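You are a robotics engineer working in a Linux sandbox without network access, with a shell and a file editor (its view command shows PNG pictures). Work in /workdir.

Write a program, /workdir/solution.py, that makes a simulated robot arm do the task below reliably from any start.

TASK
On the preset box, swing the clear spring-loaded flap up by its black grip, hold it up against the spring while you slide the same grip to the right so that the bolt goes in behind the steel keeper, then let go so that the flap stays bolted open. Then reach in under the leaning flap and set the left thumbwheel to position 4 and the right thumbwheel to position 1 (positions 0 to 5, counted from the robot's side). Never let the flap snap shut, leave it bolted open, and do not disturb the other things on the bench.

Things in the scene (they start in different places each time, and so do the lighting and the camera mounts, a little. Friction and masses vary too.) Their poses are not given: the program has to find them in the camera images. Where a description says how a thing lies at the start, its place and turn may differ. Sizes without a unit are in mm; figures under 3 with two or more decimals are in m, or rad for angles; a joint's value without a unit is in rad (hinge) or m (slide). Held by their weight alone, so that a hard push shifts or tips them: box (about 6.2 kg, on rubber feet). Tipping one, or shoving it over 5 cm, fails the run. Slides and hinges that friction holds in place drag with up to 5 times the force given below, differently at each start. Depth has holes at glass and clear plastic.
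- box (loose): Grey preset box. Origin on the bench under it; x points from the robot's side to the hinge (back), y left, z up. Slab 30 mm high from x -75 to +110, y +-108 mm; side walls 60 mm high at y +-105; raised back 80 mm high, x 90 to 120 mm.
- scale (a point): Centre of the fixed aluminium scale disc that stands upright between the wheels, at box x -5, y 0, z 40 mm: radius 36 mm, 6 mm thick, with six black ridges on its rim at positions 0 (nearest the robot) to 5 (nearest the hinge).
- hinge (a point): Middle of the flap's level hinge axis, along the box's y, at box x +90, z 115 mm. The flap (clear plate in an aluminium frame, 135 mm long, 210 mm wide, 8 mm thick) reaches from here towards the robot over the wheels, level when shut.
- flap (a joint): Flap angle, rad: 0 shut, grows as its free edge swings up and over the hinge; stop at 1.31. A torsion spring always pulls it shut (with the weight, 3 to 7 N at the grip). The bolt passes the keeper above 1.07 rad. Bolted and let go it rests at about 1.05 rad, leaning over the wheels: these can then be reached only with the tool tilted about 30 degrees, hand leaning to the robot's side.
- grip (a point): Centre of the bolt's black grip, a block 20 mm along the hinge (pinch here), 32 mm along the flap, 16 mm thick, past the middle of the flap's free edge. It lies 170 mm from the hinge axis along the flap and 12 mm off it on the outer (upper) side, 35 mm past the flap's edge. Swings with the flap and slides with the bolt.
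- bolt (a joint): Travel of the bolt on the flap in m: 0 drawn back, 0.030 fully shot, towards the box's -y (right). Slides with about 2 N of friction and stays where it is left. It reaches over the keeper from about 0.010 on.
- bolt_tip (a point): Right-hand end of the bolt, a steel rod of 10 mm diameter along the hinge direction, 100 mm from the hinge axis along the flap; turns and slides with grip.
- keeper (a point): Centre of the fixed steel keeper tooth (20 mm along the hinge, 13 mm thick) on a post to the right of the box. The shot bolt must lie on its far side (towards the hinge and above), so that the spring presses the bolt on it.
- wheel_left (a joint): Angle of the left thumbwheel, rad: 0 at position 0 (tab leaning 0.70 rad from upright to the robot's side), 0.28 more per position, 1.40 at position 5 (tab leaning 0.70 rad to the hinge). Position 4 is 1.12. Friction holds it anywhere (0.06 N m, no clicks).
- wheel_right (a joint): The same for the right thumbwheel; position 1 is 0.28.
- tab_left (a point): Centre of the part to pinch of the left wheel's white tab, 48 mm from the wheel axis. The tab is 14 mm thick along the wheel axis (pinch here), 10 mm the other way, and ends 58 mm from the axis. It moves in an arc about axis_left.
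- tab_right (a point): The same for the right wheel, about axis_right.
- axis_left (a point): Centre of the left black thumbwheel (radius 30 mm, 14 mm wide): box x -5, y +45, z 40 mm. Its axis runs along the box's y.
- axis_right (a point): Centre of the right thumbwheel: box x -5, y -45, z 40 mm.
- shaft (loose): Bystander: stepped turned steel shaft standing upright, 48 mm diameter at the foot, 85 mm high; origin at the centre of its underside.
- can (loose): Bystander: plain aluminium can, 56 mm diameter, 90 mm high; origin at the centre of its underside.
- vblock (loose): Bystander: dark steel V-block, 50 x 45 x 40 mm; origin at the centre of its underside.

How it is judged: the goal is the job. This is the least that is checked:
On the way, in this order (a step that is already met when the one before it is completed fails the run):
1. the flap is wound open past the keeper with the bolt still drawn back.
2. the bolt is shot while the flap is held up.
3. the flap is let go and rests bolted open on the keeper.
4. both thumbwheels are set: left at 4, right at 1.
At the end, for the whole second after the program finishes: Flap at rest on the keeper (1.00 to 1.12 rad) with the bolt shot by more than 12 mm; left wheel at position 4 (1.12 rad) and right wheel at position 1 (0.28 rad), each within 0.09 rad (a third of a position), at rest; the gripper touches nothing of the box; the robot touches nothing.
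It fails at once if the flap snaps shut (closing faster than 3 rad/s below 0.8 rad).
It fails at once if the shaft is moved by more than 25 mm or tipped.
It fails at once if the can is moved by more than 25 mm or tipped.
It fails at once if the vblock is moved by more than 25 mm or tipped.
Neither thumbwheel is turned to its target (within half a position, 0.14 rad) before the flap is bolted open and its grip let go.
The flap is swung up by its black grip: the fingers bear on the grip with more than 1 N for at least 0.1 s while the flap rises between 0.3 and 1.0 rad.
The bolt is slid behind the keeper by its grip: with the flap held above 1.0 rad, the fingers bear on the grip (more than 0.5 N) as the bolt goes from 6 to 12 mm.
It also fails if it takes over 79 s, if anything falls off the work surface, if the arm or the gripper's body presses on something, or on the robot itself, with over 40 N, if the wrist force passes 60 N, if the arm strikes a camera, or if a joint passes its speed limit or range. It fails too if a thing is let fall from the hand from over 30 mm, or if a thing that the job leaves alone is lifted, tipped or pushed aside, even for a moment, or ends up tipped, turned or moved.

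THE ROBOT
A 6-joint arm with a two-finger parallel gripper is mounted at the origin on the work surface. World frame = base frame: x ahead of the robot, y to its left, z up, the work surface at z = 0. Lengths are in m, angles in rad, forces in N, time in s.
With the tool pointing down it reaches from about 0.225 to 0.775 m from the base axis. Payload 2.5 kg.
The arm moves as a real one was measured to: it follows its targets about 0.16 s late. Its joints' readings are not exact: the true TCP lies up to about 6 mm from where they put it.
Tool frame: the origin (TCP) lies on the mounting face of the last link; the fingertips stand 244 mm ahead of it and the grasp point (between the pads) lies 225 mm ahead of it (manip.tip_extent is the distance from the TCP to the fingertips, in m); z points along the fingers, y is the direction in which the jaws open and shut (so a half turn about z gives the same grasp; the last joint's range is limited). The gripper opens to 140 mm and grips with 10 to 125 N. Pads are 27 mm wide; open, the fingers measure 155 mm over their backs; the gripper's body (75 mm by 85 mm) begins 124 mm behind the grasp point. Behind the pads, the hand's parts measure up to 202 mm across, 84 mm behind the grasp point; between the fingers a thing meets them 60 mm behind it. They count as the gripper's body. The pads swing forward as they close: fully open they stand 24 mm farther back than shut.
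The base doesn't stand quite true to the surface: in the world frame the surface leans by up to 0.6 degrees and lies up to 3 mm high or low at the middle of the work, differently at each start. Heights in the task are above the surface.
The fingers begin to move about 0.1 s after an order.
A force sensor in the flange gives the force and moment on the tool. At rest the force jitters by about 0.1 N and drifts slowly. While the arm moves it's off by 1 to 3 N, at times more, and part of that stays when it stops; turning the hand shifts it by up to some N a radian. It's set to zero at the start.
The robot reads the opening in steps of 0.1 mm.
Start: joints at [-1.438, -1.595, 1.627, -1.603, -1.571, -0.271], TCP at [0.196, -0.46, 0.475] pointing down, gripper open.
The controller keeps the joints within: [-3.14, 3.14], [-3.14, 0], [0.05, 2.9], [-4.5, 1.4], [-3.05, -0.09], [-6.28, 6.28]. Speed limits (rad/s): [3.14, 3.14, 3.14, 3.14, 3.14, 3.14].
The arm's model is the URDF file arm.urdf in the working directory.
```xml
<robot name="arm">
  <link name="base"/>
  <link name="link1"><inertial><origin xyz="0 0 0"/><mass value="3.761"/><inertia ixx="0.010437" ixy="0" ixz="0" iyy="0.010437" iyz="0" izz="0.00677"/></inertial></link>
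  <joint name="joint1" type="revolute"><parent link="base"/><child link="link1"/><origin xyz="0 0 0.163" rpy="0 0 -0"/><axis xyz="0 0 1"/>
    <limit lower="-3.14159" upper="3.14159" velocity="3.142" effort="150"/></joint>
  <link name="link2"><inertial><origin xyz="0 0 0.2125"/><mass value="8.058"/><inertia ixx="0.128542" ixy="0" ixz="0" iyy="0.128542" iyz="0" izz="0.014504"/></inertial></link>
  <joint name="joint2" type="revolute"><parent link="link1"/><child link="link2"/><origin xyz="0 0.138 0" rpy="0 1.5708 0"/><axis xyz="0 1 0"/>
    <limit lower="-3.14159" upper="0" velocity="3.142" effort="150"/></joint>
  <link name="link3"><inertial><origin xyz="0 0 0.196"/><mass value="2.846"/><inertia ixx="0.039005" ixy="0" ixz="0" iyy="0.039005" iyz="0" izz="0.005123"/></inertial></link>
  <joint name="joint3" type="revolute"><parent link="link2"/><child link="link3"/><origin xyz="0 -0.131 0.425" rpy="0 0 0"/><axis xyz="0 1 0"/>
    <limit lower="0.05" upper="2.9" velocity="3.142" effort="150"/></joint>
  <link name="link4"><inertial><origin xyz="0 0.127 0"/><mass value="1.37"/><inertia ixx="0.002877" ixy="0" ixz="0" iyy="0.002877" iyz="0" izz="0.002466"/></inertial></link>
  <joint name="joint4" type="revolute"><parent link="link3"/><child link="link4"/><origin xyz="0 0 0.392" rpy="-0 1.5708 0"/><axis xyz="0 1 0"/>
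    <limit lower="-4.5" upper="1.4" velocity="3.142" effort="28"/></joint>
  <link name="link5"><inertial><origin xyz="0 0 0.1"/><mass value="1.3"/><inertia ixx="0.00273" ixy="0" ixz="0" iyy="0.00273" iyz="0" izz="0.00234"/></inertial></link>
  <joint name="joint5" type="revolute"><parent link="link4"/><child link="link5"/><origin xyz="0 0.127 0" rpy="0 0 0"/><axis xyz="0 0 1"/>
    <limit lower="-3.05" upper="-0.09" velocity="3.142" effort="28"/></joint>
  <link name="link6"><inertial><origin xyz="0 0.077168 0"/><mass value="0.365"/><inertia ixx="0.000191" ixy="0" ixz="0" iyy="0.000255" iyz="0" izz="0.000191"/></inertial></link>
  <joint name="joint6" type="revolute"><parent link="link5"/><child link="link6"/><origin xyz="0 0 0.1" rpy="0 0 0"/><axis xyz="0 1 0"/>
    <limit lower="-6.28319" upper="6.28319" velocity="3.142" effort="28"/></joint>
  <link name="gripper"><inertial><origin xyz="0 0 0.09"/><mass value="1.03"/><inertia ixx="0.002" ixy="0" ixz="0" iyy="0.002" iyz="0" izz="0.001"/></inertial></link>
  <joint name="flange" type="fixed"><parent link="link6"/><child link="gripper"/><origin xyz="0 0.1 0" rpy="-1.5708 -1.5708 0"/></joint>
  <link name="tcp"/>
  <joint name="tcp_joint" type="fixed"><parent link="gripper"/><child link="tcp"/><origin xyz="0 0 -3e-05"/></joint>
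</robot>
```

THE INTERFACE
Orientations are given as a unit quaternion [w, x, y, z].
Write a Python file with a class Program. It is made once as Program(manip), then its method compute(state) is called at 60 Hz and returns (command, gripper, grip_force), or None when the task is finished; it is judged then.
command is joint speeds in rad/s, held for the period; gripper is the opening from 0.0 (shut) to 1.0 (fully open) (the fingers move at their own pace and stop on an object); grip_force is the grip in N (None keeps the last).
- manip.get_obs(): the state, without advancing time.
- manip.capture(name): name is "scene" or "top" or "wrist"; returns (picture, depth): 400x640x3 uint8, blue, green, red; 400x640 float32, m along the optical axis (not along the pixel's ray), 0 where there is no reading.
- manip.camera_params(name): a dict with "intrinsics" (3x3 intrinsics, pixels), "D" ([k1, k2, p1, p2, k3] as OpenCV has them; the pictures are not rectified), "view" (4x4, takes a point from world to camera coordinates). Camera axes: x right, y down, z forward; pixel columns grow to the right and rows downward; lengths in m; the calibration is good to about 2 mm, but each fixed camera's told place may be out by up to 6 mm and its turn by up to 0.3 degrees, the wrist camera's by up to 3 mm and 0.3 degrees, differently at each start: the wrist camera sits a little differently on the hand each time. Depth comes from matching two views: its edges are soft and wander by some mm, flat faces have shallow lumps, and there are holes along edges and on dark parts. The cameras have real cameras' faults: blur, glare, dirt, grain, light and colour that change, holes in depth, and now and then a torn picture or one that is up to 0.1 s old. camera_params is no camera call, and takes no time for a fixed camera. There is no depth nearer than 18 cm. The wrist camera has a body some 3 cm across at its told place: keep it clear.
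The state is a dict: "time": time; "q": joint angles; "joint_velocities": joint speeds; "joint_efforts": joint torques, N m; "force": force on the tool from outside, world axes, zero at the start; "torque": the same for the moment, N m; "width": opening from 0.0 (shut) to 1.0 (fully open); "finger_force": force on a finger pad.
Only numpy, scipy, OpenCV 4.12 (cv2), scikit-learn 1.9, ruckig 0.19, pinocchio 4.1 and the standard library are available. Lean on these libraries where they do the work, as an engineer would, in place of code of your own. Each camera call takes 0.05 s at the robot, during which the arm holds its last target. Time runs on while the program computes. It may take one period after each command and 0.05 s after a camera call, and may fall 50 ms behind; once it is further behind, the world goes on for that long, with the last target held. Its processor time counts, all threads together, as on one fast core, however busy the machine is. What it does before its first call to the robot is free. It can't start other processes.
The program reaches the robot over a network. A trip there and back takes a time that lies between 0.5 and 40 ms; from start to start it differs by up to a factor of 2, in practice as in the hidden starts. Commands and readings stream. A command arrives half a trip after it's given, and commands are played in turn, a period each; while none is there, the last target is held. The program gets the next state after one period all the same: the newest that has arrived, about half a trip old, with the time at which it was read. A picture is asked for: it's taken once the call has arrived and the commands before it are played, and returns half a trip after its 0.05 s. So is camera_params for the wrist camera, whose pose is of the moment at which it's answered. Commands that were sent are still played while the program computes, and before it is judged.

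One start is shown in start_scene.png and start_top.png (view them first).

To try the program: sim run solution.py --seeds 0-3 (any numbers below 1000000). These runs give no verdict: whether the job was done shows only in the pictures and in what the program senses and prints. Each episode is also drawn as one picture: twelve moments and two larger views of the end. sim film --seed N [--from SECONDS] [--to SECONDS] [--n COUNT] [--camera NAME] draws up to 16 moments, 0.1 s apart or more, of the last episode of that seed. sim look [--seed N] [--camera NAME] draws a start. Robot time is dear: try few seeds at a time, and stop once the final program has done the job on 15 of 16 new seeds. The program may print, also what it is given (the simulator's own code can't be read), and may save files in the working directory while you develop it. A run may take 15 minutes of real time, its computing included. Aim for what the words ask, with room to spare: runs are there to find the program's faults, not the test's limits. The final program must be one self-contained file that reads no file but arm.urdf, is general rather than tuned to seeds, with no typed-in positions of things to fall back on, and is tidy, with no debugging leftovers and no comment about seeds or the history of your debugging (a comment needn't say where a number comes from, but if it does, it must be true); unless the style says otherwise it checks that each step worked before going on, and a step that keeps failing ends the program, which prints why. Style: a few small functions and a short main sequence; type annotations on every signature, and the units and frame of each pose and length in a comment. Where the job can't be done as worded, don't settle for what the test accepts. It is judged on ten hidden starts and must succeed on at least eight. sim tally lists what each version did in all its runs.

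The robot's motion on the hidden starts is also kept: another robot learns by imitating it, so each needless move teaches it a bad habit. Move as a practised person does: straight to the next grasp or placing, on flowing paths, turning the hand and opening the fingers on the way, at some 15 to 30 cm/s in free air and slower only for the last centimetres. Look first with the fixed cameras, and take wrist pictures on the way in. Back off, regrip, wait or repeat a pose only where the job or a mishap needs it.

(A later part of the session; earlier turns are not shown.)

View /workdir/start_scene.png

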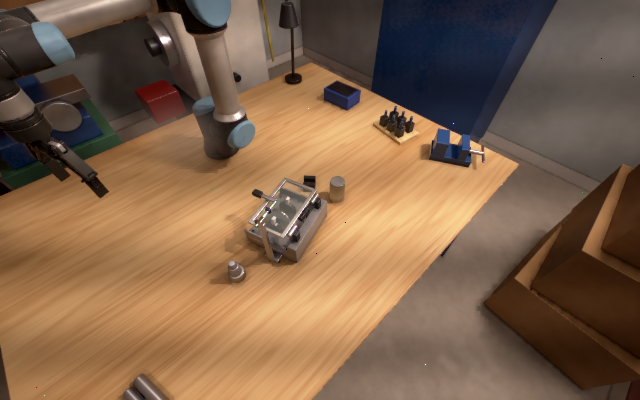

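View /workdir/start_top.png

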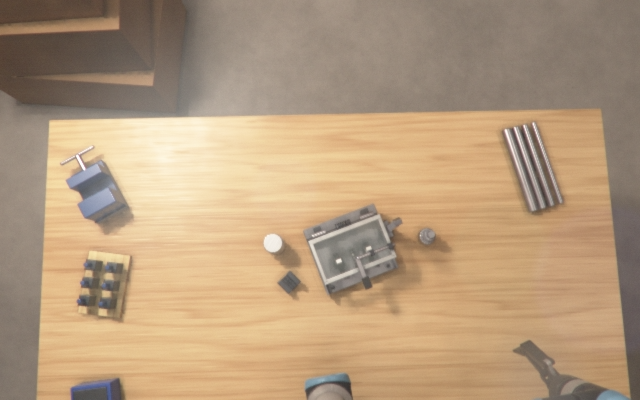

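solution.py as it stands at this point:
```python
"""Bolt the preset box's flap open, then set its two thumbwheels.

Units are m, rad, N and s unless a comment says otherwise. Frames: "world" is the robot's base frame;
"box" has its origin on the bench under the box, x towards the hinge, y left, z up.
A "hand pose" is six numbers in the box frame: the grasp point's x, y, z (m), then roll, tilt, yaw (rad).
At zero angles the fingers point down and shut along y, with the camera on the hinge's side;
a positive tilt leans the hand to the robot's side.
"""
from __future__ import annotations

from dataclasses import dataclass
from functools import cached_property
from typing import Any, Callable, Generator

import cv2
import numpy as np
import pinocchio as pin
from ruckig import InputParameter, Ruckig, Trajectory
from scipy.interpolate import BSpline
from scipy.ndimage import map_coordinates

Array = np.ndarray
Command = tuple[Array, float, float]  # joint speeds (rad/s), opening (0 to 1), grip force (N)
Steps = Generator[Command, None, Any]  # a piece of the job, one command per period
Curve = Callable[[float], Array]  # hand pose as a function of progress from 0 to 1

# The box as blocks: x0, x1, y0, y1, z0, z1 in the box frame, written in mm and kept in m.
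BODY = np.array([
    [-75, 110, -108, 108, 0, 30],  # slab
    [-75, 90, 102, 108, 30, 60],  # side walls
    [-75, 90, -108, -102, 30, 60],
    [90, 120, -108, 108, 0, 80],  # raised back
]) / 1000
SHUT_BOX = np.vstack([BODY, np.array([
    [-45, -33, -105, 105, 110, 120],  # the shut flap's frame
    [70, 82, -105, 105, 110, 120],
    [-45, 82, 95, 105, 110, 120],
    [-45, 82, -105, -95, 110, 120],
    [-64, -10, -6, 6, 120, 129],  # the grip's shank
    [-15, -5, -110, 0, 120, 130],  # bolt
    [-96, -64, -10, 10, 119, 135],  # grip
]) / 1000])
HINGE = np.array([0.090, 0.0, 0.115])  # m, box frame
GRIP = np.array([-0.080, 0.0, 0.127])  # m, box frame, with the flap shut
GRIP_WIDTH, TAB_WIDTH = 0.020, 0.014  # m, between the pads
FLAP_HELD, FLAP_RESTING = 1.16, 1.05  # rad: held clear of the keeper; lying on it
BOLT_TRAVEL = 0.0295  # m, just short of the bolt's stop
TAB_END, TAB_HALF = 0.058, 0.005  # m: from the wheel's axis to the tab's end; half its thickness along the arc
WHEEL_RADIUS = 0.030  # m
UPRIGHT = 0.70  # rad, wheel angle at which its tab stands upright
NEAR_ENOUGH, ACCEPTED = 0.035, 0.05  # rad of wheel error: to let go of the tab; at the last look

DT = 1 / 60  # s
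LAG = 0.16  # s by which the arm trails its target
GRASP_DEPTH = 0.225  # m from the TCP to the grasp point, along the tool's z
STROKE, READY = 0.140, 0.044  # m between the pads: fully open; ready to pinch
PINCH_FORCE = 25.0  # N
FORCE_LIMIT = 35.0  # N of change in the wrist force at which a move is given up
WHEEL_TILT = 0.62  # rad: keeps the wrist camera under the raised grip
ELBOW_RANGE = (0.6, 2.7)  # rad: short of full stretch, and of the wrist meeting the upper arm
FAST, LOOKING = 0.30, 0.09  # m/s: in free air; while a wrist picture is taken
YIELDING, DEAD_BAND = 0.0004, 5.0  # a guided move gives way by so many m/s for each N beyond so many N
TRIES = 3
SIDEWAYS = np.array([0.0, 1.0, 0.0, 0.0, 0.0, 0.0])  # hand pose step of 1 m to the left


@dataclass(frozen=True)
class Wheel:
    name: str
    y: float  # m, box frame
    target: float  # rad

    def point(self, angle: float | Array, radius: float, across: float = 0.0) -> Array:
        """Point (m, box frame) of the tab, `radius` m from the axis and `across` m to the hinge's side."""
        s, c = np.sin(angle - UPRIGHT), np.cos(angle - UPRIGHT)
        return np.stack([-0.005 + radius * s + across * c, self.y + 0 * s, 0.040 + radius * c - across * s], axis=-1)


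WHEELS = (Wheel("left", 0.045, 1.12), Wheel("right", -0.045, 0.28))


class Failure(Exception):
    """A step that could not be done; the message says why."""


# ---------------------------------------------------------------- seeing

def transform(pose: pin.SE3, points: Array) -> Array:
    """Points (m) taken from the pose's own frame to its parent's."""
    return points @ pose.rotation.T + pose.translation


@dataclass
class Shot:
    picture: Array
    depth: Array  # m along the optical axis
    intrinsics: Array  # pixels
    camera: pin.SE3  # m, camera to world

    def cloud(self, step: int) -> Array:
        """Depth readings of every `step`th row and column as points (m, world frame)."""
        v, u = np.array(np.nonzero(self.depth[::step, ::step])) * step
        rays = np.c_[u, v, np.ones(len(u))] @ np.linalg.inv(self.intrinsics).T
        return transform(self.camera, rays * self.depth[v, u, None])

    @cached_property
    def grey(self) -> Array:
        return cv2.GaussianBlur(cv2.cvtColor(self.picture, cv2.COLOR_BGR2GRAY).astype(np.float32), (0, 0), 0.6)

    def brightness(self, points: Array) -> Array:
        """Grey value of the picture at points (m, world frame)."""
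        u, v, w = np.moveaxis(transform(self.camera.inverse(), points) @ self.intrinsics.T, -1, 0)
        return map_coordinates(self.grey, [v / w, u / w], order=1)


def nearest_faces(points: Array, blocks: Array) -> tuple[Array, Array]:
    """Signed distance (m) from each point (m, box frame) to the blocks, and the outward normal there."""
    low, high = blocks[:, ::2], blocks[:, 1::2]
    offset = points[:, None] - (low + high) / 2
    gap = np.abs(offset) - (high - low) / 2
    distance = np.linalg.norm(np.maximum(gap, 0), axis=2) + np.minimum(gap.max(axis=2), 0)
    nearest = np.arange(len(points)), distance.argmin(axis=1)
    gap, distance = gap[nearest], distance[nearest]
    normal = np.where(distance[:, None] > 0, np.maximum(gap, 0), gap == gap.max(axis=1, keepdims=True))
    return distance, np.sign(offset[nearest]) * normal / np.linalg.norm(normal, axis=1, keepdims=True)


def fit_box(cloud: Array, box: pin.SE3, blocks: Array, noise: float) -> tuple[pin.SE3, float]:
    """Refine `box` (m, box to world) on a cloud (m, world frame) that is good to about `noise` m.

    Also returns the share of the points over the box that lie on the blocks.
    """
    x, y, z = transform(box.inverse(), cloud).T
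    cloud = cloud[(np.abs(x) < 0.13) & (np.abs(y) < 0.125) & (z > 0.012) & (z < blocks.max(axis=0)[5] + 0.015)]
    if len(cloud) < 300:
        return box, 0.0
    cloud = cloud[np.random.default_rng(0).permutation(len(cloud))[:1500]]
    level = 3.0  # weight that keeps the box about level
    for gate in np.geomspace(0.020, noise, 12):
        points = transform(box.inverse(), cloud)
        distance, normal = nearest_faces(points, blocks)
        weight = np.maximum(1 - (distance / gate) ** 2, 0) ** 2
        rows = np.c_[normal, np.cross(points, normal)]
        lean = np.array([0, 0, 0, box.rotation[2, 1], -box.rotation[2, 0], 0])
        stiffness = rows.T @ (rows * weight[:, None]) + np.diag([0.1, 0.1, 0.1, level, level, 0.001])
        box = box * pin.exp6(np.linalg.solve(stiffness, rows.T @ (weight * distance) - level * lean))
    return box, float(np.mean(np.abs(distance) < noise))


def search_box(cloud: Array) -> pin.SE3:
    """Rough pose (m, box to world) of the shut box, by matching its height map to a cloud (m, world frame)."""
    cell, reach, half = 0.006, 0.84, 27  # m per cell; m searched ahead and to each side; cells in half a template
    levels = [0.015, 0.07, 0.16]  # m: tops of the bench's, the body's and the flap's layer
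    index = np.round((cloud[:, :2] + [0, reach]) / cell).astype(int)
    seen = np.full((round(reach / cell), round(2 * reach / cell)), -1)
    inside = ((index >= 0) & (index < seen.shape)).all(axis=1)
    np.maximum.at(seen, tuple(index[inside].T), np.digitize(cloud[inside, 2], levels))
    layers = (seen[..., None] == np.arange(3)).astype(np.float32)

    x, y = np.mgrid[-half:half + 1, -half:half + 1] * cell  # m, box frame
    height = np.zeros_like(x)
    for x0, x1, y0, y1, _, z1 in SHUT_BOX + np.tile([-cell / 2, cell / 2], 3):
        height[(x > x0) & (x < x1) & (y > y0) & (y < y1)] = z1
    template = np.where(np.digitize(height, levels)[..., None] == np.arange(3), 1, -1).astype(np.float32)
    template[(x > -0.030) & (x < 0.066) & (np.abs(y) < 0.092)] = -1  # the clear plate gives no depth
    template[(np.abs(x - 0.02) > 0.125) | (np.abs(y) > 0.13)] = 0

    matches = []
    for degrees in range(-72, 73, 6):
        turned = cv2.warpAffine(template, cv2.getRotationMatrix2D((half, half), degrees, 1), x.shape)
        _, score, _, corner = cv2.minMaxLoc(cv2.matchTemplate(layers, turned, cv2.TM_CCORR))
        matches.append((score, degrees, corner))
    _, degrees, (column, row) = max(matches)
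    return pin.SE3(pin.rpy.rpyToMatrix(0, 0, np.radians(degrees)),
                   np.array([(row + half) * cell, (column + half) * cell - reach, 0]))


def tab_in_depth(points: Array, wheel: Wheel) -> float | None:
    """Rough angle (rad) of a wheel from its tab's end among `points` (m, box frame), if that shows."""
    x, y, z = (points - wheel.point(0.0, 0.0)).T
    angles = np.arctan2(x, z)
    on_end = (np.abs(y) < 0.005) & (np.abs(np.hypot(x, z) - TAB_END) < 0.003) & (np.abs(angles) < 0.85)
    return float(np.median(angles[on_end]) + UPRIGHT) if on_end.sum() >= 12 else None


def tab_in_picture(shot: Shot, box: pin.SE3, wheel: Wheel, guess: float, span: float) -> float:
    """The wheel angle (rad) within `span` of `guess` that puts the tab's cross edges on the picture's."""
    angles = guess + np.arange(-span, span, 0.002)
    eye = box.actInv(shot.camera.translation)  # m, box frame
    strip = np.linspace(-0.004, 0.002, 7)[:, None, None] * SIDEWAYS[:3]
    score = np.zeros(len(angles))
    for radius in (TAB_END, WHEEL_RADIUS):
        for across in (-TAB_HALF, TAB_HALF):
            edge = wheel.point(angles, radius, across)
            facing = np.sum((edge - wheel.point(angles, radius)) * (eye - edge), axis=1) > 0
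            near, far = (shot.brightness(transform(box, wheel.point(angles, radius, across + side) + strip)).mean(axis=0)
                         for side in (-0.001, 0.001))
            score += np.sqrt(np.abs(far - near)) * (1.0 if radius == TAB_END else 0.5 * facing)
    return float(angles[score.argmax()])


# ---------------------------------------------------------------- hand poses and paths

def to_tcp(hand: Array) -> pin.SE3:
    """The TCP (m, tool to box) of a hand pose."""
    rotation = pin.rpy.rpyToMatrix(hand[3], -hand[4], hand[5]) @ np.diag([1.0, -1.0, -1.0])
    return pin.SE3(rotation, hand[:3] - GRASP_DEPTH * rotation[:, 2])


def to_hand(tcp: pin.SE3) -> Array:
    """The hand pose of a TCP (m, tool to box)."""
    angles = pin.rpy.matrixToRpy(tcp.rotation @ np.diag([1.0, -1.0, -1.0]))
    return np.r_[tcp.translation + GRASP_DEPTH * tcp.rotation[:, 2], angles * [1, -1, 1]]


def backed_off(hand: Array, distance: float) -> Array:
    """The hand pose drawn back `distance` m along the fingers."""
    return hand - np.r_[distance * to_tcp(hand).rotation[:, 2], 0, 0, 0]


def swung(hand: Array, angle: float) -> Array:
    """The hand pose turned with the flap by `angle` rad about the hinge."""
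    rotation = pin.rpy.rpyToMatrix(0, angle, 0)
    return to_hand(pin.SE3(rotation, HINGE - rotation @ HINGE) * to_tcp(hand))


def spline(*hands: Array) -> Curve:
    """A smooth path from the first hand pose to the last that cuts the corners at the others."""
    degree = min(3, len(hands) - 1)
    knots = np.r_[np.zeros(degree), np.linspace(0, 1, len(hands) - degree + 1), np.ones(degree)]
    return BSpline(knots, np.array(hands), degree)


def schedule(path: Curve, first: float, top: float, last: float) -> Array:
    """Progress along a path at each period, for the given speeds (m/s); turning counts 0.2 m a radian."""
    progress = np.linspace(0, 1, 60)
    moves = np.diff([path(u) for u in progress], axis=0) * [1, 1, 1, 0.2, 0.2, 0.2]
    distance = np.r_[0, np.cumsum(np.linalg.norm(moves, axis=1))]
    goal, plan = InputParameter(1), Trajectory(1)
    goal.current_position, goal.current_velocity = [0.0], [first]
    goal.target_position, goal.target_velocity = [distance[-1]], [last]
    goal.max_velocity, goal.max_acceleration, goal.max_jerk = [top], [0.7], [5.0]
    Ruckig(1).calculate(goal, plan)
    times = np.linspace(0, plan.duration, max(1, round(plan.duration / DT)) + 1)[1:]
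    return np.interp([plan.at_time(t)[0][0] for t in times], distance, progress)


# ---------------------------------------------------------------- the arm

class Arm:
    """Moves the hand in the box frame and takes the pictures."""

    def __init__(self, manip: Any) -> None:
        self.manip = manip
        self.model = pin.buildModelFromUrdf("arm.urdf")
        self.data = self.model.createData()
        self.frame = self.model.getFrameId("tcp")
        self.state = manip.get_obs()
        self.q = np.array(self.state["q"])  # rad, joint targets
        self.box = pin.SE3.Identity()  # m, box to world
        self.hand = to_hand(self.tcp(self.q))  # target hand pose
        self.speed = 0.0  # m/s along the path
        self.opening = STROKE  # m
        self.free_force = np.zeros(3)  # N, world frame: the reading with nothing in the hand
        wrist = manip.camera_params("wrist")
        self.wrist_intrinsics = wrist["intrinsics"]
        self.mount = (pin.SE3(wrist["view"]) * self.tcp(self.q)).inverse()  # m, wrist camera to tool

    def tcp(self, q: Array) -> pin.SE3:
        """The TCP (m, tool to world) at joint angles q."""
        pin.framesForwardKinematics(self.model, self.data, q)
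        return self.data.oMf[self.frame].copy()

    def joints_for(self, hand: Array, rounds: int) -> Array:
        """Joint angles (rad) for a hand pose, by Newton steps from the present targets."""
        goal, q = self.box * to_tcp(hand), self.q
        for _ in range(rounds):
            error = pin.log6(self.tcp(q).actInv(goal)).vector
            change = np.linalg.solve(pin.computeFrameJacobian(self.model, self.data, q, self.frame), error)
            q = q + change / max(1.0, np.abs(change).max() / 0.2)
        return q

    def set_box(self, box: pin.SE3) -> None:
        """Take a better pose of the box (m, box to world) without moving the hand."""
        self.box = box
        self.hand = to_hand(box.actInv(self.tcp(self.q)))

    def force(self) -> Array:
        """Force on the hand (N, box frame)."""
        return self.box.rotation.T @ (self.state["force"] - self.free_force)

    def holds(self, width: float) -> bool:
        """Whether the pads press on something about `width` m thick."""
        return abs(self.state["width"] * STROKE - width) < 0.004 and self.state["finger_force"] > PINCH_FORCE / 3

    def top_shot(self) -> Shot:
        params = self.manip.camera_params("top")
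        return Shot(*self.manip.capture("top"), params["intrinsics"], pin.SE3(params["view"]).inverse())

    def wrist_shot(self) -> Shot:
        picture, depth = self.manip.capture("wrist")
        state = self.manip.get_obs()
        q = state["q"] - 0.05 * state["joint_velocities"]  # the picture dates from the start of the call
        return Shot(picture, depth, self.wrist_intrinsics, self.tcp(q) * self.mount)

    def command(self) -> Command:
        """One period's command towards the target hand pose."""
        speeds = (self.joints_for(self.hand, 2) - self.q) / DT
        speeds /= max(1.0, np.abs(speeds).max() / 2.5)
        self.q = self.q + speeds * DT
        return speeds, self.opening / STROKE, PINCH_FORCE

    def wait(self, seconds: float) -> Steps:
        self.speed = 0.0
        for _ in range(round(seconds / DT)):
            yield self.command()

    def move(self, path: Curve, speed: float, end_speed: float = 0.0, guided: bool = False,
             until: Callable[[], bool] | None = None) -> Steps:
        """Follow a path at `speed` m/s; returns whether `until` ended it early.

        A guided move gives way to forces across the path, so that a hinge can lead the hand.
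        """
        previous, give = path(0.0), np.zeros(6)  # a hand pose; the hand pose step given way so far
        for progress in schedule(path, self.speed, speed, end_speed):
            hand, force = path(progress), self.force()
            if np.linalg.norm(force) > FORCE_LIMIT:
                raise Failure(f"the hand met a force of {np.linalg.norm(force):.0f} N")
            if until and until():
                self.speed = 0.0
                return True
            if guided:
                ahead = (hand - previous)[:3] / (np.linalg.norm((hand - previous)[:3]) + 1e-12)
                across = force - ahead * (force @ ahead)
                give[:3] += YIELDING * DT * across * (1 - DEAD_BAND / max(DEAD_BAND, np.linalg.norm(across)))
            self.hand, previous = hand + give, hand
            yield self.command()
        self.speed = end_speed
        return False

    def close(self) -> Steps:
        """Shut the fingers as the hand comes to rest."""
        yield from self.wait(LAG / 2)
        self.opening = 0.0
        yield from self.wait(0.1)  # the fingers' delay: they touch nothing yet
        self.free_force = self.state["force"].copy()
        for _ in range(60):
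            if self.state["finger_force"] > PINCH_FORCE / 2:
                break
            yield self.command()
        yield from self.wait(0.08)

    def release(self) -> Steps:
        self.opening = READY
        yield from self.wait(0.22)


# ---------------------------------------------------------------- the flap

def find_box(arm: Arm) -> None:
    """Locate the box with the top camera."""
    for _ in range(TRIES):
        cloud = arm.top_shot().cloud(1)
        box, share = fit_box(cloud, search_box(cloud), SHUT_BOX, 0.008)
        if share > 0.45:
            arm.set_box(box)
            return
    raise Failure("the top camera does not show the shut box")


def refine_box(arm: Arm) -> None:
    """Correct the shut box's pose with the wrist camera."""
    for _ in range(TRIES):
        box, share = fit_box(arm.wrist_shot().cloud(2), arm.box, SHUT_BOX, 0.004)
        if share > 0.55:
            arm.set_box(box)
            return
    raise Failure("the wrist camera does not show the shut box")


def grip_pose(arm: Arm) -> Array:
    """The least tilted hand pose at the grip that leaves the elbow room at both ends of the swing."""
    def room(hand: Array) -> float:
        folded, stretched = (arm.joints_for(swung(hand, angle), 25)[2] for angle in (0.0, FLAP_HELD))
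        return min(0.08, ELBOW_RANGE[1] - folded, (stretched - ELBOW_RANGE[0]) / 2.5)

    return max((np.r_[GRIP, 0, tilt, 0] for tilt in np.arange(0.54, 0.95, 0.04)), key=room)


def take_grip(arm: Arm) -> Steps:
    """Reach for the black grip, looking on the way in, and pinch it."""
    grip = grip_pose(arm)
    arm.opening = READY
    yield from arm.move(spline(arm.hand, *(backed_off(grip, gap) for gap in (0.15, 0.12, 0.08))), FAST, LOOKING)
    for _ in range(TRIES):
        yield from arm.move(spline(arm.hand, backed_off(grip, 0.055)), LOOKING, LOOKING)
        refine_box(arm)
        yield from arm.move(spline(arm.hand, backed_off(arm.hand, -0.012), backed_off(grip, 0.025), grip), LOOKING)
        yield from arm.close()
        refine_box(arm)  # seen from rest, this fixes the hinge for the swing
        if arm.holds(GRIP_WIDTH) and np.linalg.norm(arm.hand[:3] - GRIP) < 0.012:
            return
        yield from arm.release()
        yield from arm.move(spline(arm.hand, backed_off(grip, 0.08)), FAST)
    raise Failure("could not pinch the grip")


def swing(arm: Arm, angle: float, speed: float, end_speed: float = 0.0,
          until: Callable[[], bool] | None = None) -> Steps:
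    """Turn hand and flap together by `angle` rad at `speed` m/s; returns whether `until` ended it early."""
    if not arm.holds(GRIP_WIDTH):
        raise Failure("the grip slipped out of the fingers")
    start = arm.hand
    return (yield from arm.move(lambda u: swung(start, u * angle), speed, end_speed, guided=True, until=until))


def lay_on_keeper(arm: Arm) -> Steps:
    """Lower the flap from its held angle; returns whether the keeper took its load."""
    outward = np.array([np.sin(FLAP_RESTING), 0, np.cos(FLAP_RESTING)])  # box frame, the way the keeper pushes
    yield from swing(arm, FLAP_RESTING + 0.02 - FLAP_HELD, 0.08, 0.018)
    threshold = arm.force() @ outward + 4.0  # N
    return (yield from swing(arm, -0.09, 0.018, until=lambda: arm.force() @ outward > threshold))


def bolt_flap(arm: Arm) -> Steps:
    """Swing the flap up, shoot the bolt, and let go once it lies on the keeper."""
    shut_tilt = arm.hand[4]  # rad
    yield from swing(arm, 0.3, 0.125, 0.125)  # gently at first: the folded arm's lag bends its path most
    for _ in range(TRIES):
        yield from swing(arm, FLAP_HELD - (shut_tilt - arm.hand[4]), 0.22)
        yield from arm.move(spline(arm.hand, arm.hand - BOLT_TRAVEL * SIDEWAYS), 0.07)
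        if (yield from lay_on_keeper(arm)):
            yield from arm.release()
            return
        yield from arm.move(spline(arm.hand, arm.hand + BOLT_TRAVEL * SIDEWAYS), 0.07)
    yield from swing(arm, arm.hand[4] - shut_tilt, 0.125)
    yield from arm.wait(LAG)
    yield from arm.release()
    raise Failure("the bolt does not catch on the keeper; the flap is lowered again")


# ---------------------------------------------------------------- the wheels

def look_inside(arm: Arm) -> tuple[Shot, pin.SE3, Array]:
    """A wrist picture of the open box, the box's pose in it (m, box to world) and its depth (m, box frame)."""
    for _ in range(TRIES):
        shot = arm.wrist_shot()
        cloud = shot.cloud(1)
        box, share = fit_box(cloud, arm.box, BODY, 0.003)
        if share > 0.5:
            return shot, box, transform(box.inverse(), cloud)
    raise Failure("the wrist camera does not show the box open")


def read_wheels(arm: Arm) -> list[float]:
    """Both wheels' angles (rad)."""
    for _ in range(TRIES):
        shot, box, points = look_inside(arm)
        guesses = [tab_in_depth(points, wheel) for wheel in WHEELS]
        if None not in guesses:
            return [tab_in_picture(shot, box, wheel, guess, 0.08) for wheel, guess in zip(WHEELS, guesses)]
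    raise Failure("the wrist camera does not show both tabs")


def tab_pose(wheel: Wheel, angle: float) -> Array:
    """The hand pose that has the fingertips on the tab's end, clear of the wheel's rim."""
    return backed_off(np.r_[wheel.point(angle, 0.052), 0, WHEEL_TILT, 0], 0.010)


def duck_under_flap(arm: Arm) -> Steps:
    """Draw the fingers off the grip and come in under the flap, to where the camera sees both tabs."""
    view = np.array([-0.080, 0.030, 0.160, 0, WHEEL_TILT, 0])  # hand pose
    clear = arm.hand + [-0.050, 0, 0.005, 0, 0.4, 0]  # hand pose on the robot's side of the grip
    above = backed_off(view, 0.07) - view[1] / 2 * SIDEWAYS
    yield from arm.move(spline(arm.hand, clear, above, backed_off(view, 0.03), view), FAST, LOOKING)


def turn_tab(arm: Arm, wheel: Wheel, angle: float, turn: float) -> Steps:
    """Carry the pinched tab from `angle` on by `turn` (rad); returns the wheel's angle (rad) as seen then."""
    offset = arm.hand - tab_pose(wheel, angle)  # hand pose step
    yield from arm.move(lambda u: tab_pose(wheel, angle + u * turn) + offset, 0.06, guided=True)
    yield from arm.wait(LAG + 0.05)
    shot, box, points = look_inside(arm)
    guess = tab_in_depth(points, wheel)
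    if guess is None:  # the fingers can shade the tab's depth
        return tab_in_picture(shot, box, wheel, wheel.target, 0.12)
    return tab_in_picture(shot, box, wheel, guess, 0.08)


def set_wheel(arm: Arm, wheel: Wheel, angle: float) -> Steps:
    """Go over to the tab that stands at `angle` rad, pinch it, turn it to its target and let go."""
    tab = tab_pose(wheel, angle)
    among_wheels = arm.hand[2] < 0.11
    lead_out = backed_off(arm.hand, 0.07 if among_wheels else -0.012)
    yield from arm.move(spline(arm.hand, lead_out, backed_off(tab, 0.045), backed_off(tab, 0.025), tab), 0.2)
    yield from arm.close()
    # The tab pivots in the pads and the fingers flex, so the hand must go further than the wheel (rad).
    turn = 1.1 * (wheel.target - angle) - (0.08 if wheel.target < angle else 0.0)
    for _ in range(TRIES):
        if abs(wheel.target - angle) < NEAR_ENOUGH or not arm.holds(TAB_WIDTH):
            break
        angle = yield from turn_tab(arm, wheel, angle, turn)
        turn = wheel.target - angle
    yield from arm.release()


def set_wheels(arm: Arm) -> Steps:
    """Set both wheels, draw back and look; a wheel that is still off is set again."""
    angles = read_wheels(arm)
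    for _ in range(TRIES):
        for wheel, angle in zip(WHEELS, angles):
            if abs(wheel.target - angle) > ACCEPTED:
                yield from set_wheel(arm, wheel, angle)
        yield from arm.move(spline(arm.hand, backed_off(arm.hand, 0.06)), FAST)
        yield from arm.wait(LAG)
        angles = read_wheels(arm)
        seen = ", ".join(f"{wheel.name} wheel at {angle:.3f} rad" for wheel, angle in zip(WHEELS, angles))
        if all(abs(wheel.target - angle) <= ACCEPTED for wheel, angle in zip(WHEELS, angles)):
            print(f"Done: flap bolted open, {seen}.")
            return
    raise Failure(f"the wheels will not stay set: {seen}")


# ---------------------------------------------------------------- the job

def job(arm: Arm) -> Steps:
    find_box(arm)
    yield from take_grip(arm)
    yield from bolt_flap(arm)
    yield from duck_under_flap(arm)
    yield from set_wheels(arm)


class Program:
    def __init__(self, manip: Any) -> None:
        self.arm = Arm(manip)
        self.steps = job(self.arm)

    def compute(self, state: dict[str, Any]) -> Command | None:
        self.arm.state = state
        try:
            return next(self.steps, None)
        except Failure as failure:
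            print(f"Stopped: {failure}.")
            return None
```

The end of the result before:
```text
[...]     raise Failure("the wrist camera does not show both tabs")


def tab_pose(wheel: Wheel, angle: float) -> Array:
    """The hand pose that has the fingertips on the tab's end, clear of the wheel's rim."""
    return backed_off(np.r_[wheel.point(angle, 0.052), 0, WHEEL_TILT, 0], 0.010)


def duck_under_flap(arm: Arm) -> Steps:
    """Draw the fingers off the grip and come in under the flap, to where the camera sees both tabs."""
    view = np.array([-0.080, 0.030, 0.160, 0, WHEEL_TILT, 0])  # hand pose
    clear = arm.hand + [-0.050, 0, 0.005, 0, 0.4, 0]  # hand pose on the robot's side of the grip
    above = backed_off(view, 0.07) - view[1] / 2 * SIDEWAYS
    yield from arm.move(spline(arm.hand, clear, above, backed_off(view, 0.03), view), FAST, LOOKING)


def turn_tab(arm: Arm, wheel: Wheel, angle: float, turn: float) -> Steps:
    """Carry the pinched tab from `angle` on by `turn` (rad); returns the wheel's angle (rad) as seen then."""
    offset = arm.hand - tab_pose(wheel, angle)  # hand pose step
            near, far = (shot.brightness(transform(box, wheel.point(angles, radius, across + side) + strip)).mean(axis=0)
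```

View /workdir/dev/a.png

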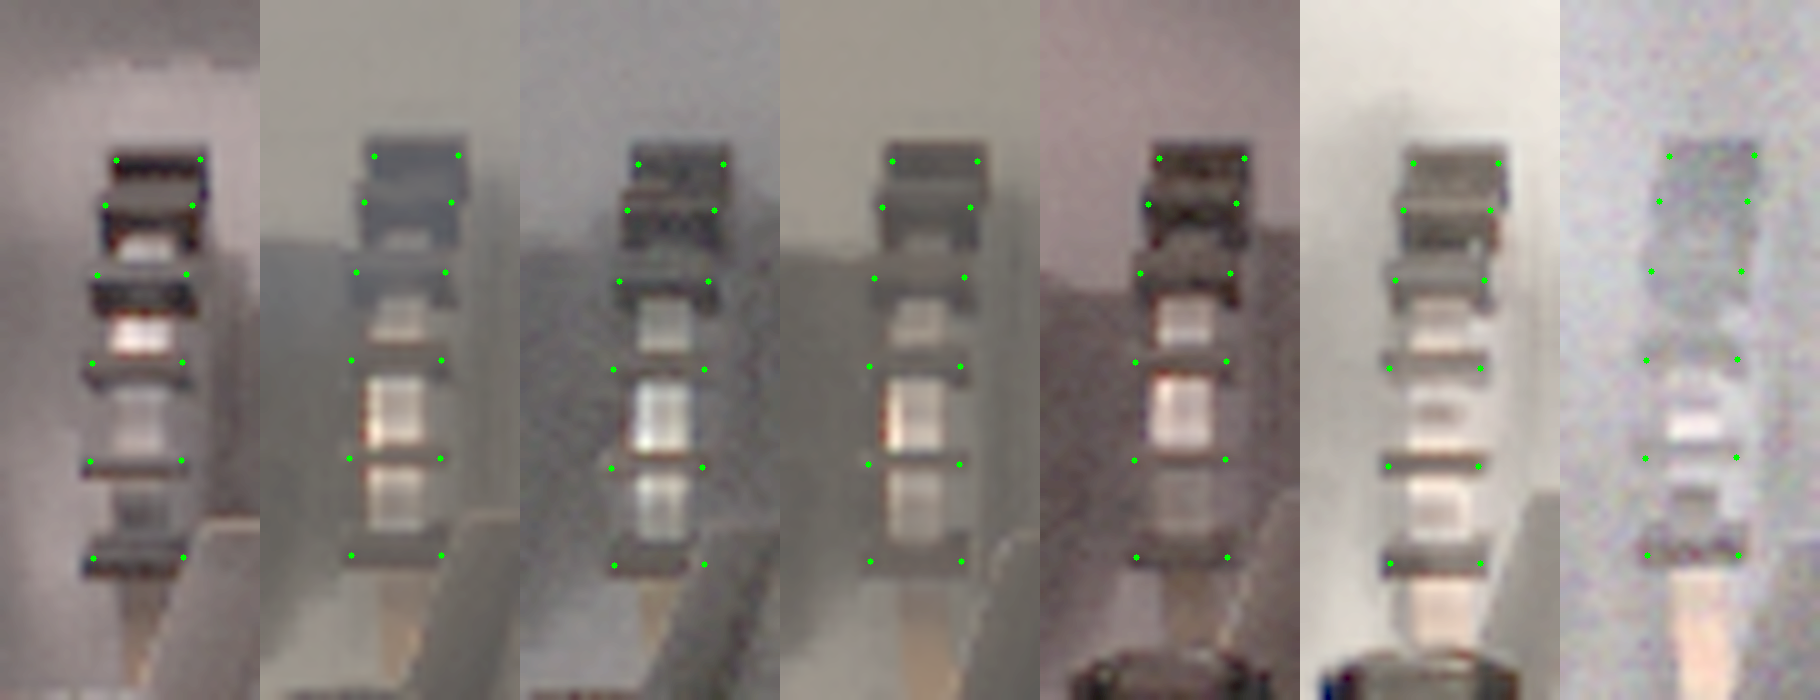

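```bash
cd /workdir; cat > dev/full.py <<'E'
import sys;sys.path.insert(0,'.')
import glob,pickle
from solution import *
for f in sorted(glob.glob('dev/logs/*'))[1:]:
  S=pickle.load(open(f,'rb'))[1];o=''
  for d,st,B in (S[3],S[-1]):
    sh=Shot(d['picture'],d['depth'],d['intrinsics'],pin.SE3(d['camera']));c=sh.cloud(1);b,s=fit_box(c,pin.SE3(B),BODY,.003);P=transform(b.inverse(),c)
    for w in WHEELS:
        g=tab_in_depth(P,w);a=tab_in_picture(sh,b,w,g,.08);x,y,z=(P-w.point(0.,0.)).T
        n=((abs(y)<.005)&(abs(np.hypot(x,z)-.058)<.003)&(abs(np.arctan2(x,z))<.85)).sum()
        A=np.arange(-.03,1.43,.02);G=np.array([sh.brightness(transform(b,w.point(A,TAB_END,t)+[0,y,0])) for t in(-.004,0,.004) for y in(-.005,0,.005)])
        gb=A[G.mean(0).argmax()]
        o+=' | n%d %.2f full %+.2f bright %+.2f'%(n,a,tab_in_picture(sh,b,w,.7,.75)-a,gb-a)
  print(o)
E
python dev/full.py
```

```text
 | n50 0.47 full +0.00 bright -0.02 | n52 0.76 full -0.00 bright -0.01 | n47 1.09 full +0.00 bright -0.04 | n72 0.28 full -0.00 bright +0.01
 | n67 0.54 full +0.00 bright +0.01 | n37 1.03 full +0.00 bright +0.00 | n54 1.11 full -0.00 bright +0.00 | n75 0.28 full -0.00 bright +0.01
 | n61 0.58 full +0.00 bright -0.01 | n40 0.83 full -0.00 bright +0.00 | n58 1.10 full +0.00 bright -0.01 | n71 0.29 full -0.00 bright -0.00
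 | n63 0.20 full +0.00 bright +0.01 | n56 0.74 full -0.00 bright -0.01 | n66 1.11 full +0.00 bright -0.02 | n80 0.27 full -0.00 bright -0.00
 | n67 0.58 full +0.00 bright -0.01 | n46 0.83 full -0.00 bright -0.00 | n53 1.11 full -0.00 bright -0.00 | n78 0.26 full +0.00 bright +0.01
 | n46 0.43 full -0.00 bright -0.00 | n38 1.02 full -0.00 bright -0.01 | n50 1.13 full -0.00 bright -0.00 | n75 0.27 full +0.00 bright -0.00
 | n61 0.78 full +0.00 bright +0.01 | n62 0.69 full +0.00 bright +0.00 | n53 1.12 full -0.00 bright -0.01 | n79 0.25 full -0.00 bright +0.80
 | n55 0.29 full +0.00 bright +0.00 | n40 1.19 full -0.00 bright -0.14 | n59 1.08 full -0.59 bright -0.15 | n60 0.27 full -0.00 bright -0.00
```

```bash
cd /workdir; python - <<'E'
s=open('solution.py').read()
def rep(a,b):
    global s
    assert s.count(a)==1,a
    s=s.replace(a,b)
i=s.index("def tab_in_picture(");j=s.index("# ---------------------------------------------------------------- hand poses")
s=s[:i]+'''def tab_in_picture(shot: Shot, box: pin.SE3, wheel: Wheel, guess: float, span: float) -> float:
    """The wheel angle (rad) within `span` of `guess` that puts the tab's cross edges on the picture's."""
    angles = np.arange(max(guess - span, -0.03), min(guess + span, WHEEL_TRAVEL + 0.03), 0.002)
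    eye = box.actInv(shot.camera.translation)  # m, box frame
    strip = np.linspace(-0.004, 0.002, 7)[:, None, None] * SIDEWAYS[:3]  # m, box frame: samples along an edge
    score = np.zeros(len(angles))
    for radius in (TAB_END, WHEEL_RADIUS):
        for across in (-TAB_HALF, TAB_HALF):
            edge = wheel.point(angles, radius, across)
            facing = np.sum((edge - wheel.point(angles, radius)) * (eye - edge), axis=1) > 0
            sides = (wheel.point(angles, radius, across + step) + strip for step in (-0.001, 0.001))
            near, far = (shot.brightness(transform(box, side)).mean(axis=0) for side in sides)
            score += np.sqrt(np.abs(far - near)) * (1.0 if radius == TAB_END else 0.5 * facing)
    return float(angles[score.argmax()])


def wheel_angle(shot: Shot, box: pin.SE3, wheel: Wheel, span: float) -> float:
    """A wheel's angle (rad). If its tab has no depth, the picture is searched within `span` rad of the target."""
    guess = tab_in_depth(transform(box.inverse(), shot.cloud(1)), wheel)
    if guess is None:
        return tab_in_picture(shot, box, wheel, wheel.target, span)
    return tab_in_picture(shot, box, wheel, np.clip(guess, 0, WHEEL_TRAVEL), 0.08)


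'''+s[j:]
i=s.index("def look_inside(");j=s.index("def tab_pose(")
s=s[:i]+'''def read_wheels(arm: Arm, wheels: Sequence[Wheel], span: float) -> list[float]:
    """Angles (rad) of wheels expected within `span` rad of their targets, measured against the box's body."""
    for _ in range(TRIES):
        shot = arm.wrist_shot()
        box, share = fit_box(shot.cloud(2), arm.box, BODY, 0.003)
        if share > 0.5:  # the clear plate would hide the inside's depth, so the flap is up
            return [wheel_angle(shot, box, wheel, span) for wheel in wheels]
    raise Failure("the wrist camera does not show the box open")


'''+s[j:]
i=s.index("    shot, box, points = look_inside(arm)\n    guess");j=s.index("def set_wheel(")
s=s[:i]+"    return read_wheels(arm, [wheel], 0.12)[0]\n\n\n"+s[j:]
rep("    angles = read_wheels(arm)\n    for","    angles = read_wheels(arm, WHEELS, WHEEL_TRAVEL)\n    for")
rep("read_wheels(arm)\n","read_wheels(arm, WHEELS, 0.15)\n")
rep("Callable, Generator","Callable, Generator, Sequence")
rep("UPRIGHT = 0.70  # rad, wheel angle at which its tab stands upright","UPRIGHT, WHEEL_TRAVEL = 0.70, 1.40  # rad, wheel angles: tab upright; position 5")
rep('''    tab = tab_pose(wheel, angle)
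    among_wheels = arm.hand[2] < 0.11
''','''    tab = tab_pose(wheel, angle)
    among_wheels = arm.hand[2] < 0.11  # m, box frame: the fingers must first rise over the scale
''')
rep("    threshold = arm.force()","    threshold = arm.force()")
rep('''    def release(self) -> Steps:
''','''    def release(self) -> Steps:
        """Open the fingers just wide enough to leave."""
''')
open('solution.py','w').write(s)
w=open('dev/wrap.py').read()
E
awk 'length>120' solution.py; python - <<'E'
import sys;sys.path.insert(0,'/workdir')
import glob,pickle,time,os
os.chdir('/workdir')
from solution import *
for f in sorted(glob.glob('dev/logs/*'))[-4:]:
  o=[]
  for d,st,B in pickle.load(open(f,'rb'))[1][3:]:
    t=time.process_time()
    sh=Shot(d['picture'],d['depth'],d['intrinsics'],pin.SE3(d['camera']));b,s=fit_box(sh.cloud(2),pin.SE3(B),BODY,.003)
    o.append('%.3f %.3f (%.2f)'%(*[wheel_angle(sh,b,w,1.4) for w in WHEELS],s))
  print(o)
E
sim run solution.py --seeds 100-103
```

```text
['0.580 0.829 (0.86)', '1.117 0.839 (0.92)', '1.114 0.335 (0.87)', '1.109 0.285 (0.88)', '1.106 0.263 (0.85)']
['0.432 1.017 (0.87)', '1.134 1.035 (0.92)', '1.131 0.322 (0.88)', '1.133 0.293 (0.88)', '1.133 0.272 (0.85)']
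['0.781 0.688 (0.86)', '1.123 0.676 (0.93)', '1.123 0.324 (0.88)', '1.126 0.250 (0.87)', '1.116 0.254 (0.86)']
['0.287 1.185 (0.86)', '1.118 1.199 (0.91)', '1.097 0.321 (0.86)', '1.111 0.282 (0.86)', '1.077 0.267 (0.85)']
seed 100: ran (17.65 s, 0.12 s of it while the program computed)
  peaks (forces smoothed over 0.04 s; joint_speed as a share of its limit): {'wrist_N': 16.34, 'joint_speed': 0.55}
  printed:
    Done: flap bolted open, left wheel at 1.105 rad, right wheel at 0.281 rad.
seed 101: ran (18.25 s, 0.19 s of it while the program computed)
  peaks (forces smoothed over 0.04 s; joint_speed as a share of its limit): {'wrist_N': 14.29, 'joint_speed': 0.51}
  printed:
    Done: flap bolted open, left wheel at 1.086 rad, right wheel at 0.265 rad.
seed 102: ran (17.92 s, 0.17 s of it while the program computed)
  peaks (forces smoothed over 0.04 s; joint_speed as a share of its limit): {'wrist_N': 25.03, 'joint_speed': 0.54}
  printed:
    Done: flap bolted open, left wheel at 1.098 rad, right wheel at 0.267 rad.
seed 103: ran (17.7 s, 0.16 s of it while the program computed)
  peaks (forces smoothed over 0.04 s; joint_speed as a share of its limit): {'wrist_N': 17.27, 'joint_speed': 0.53}
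  printed:
    Done: flap bolted open, left wheel at 1.134 rad, right wheel at 0.276 rad.
seed 100 drawn, picture: /workdir/pics/film_21_100.png
seed 101 drawn, picture: /workdir/pics/film_21_101.png
seed 102 drawn, picture: /workdir/pics/film_21_102.png
seed 103 drawn, picture: /workdir/pics/film_21_103.png
4 run
```

View /workdir/pics/film_21_102.png

```bash
cd /workdir; sim film --seed 102 --from 3.5 --to 11 --n 16 --camera wrist; sim run solution.py --seeds 104-109
```

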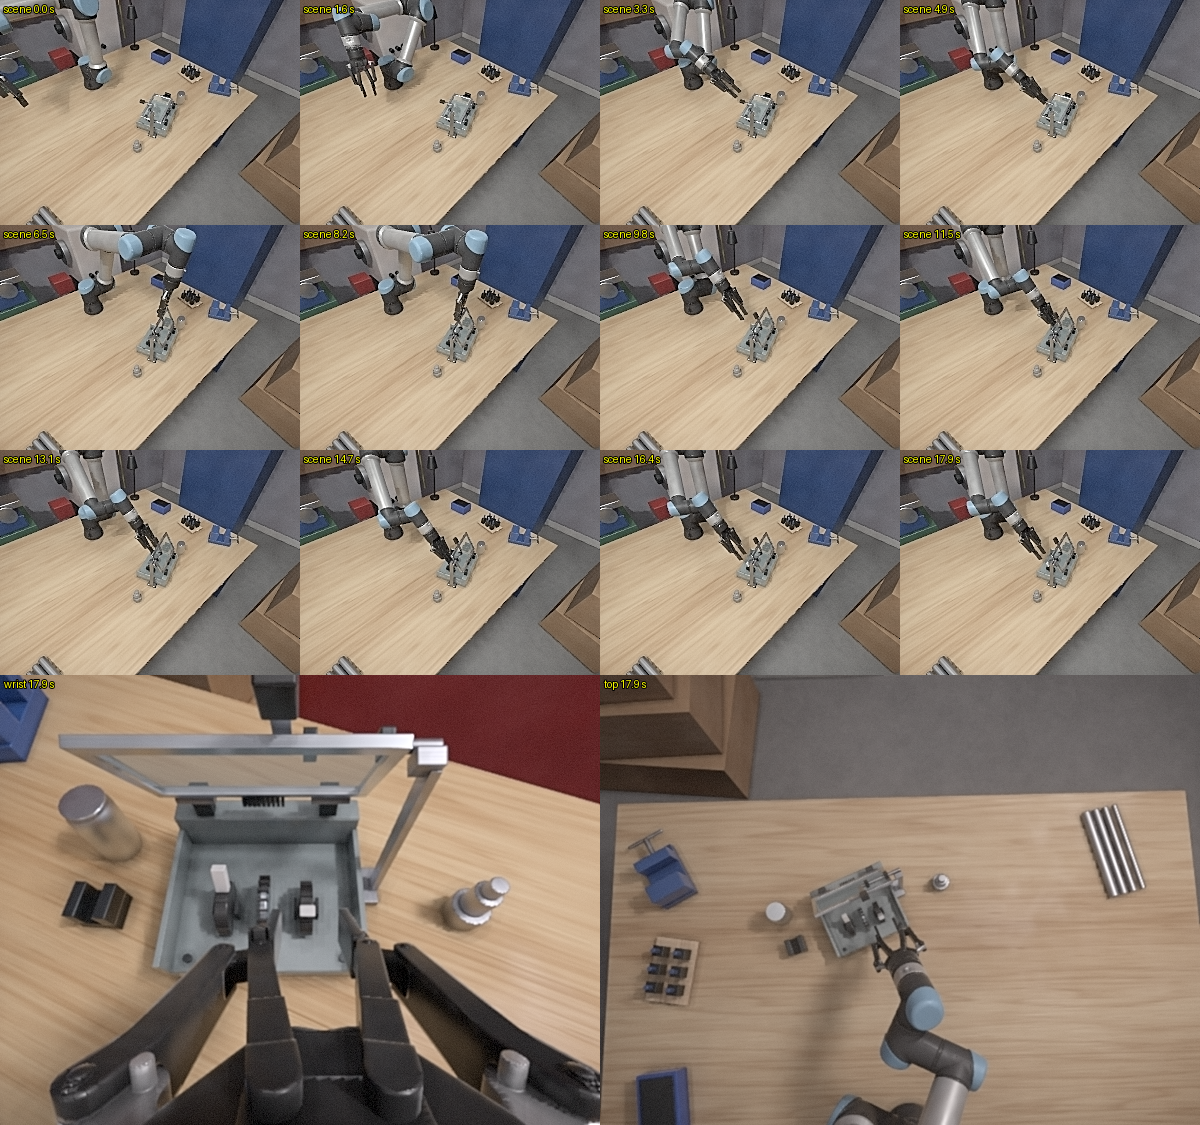

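```text
picture: /workdir/pics/part_1_102.png
seed 104: ran (18.58 s, 0.13 s of it while the program computed)
  peaks (forces smoothed over 0.04 s; joint_speed as a share of its limit): {'wrist_N': 14.82, 'joint_speed': 0.56}
  printed:
    Done: flap bolted open, left wheel at 1.109 rad, right wheel at 0.276 rad.
seed 105: ran (4.16 s, 0.13 s of it while the program computed)
  peaks (forces smoothed over 0.04 s; joint_speed as a share of its limit): {'wrist_N': 60.04, 'joint_speed': 0.48}
  printed:
    Stopped: the hand met a force of 40 N.
seed 106: ran (16.95 s, 0.18 s of it while the program computed)
  peaks (forces smoothed over 0.04 s; joint_speed as a share of its limit): {'wrist_N': 16.73, 'joint_speed': 0.55}
  printed:
    Done: flap bolted open, left wheel at 1.109 rad, right wheel at 0.268 rad.
seed 107: ran (18.17 s, 0.17 s of it while the program computed)
  peaks (forces smoothed over 0.04 s; joint_speed as a share of its limit): {'wrist_N': 13.84, 'joint_speed': 0.48}
  printed:
    Done: flap bolted open, left wheel at 1.138 rad, right wheel at 0.272 rad.
seed 108: ran (18.29 s, 0.1 s of it while the program computed)
  peaks (forces smoothed over 0.04 s; joint_speed as a share of its limit): {'wrist_N': 20.83, 'joint_speed': 0.56}
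  printed:
    Done: flap bolted open, left wheel at 1.114 rad, right wheel at 0.274 rad.
seed 109: ran (18.56 s, 0.11 s of it while the program computed)
  peaks (forces smoothed over 0.04 s; joint_speed as a share of its limit): {'wrist_N': 20.33, 'joint_speed': 0.56}
  printed:
    Done: flap bolted open, left wheel at 1.107 rad, right wheel at 0.252 rad.
seed 104 drawn, picture: /workdir/pics/film_27_104.png
seed 105 drawn, picture: /workdir/pics/film_27_105.png
seed 106 drawn, picture: /workdir/pics/film_27_106.png
seed 107 drawn, picture: /workdir/pics/film_27_107.png
seed 108 drawn, picture: /workdir/pics/film_27_108.png
seed 109 drawn, picture: /workdir/pics/film_27_109.png
6 run
```

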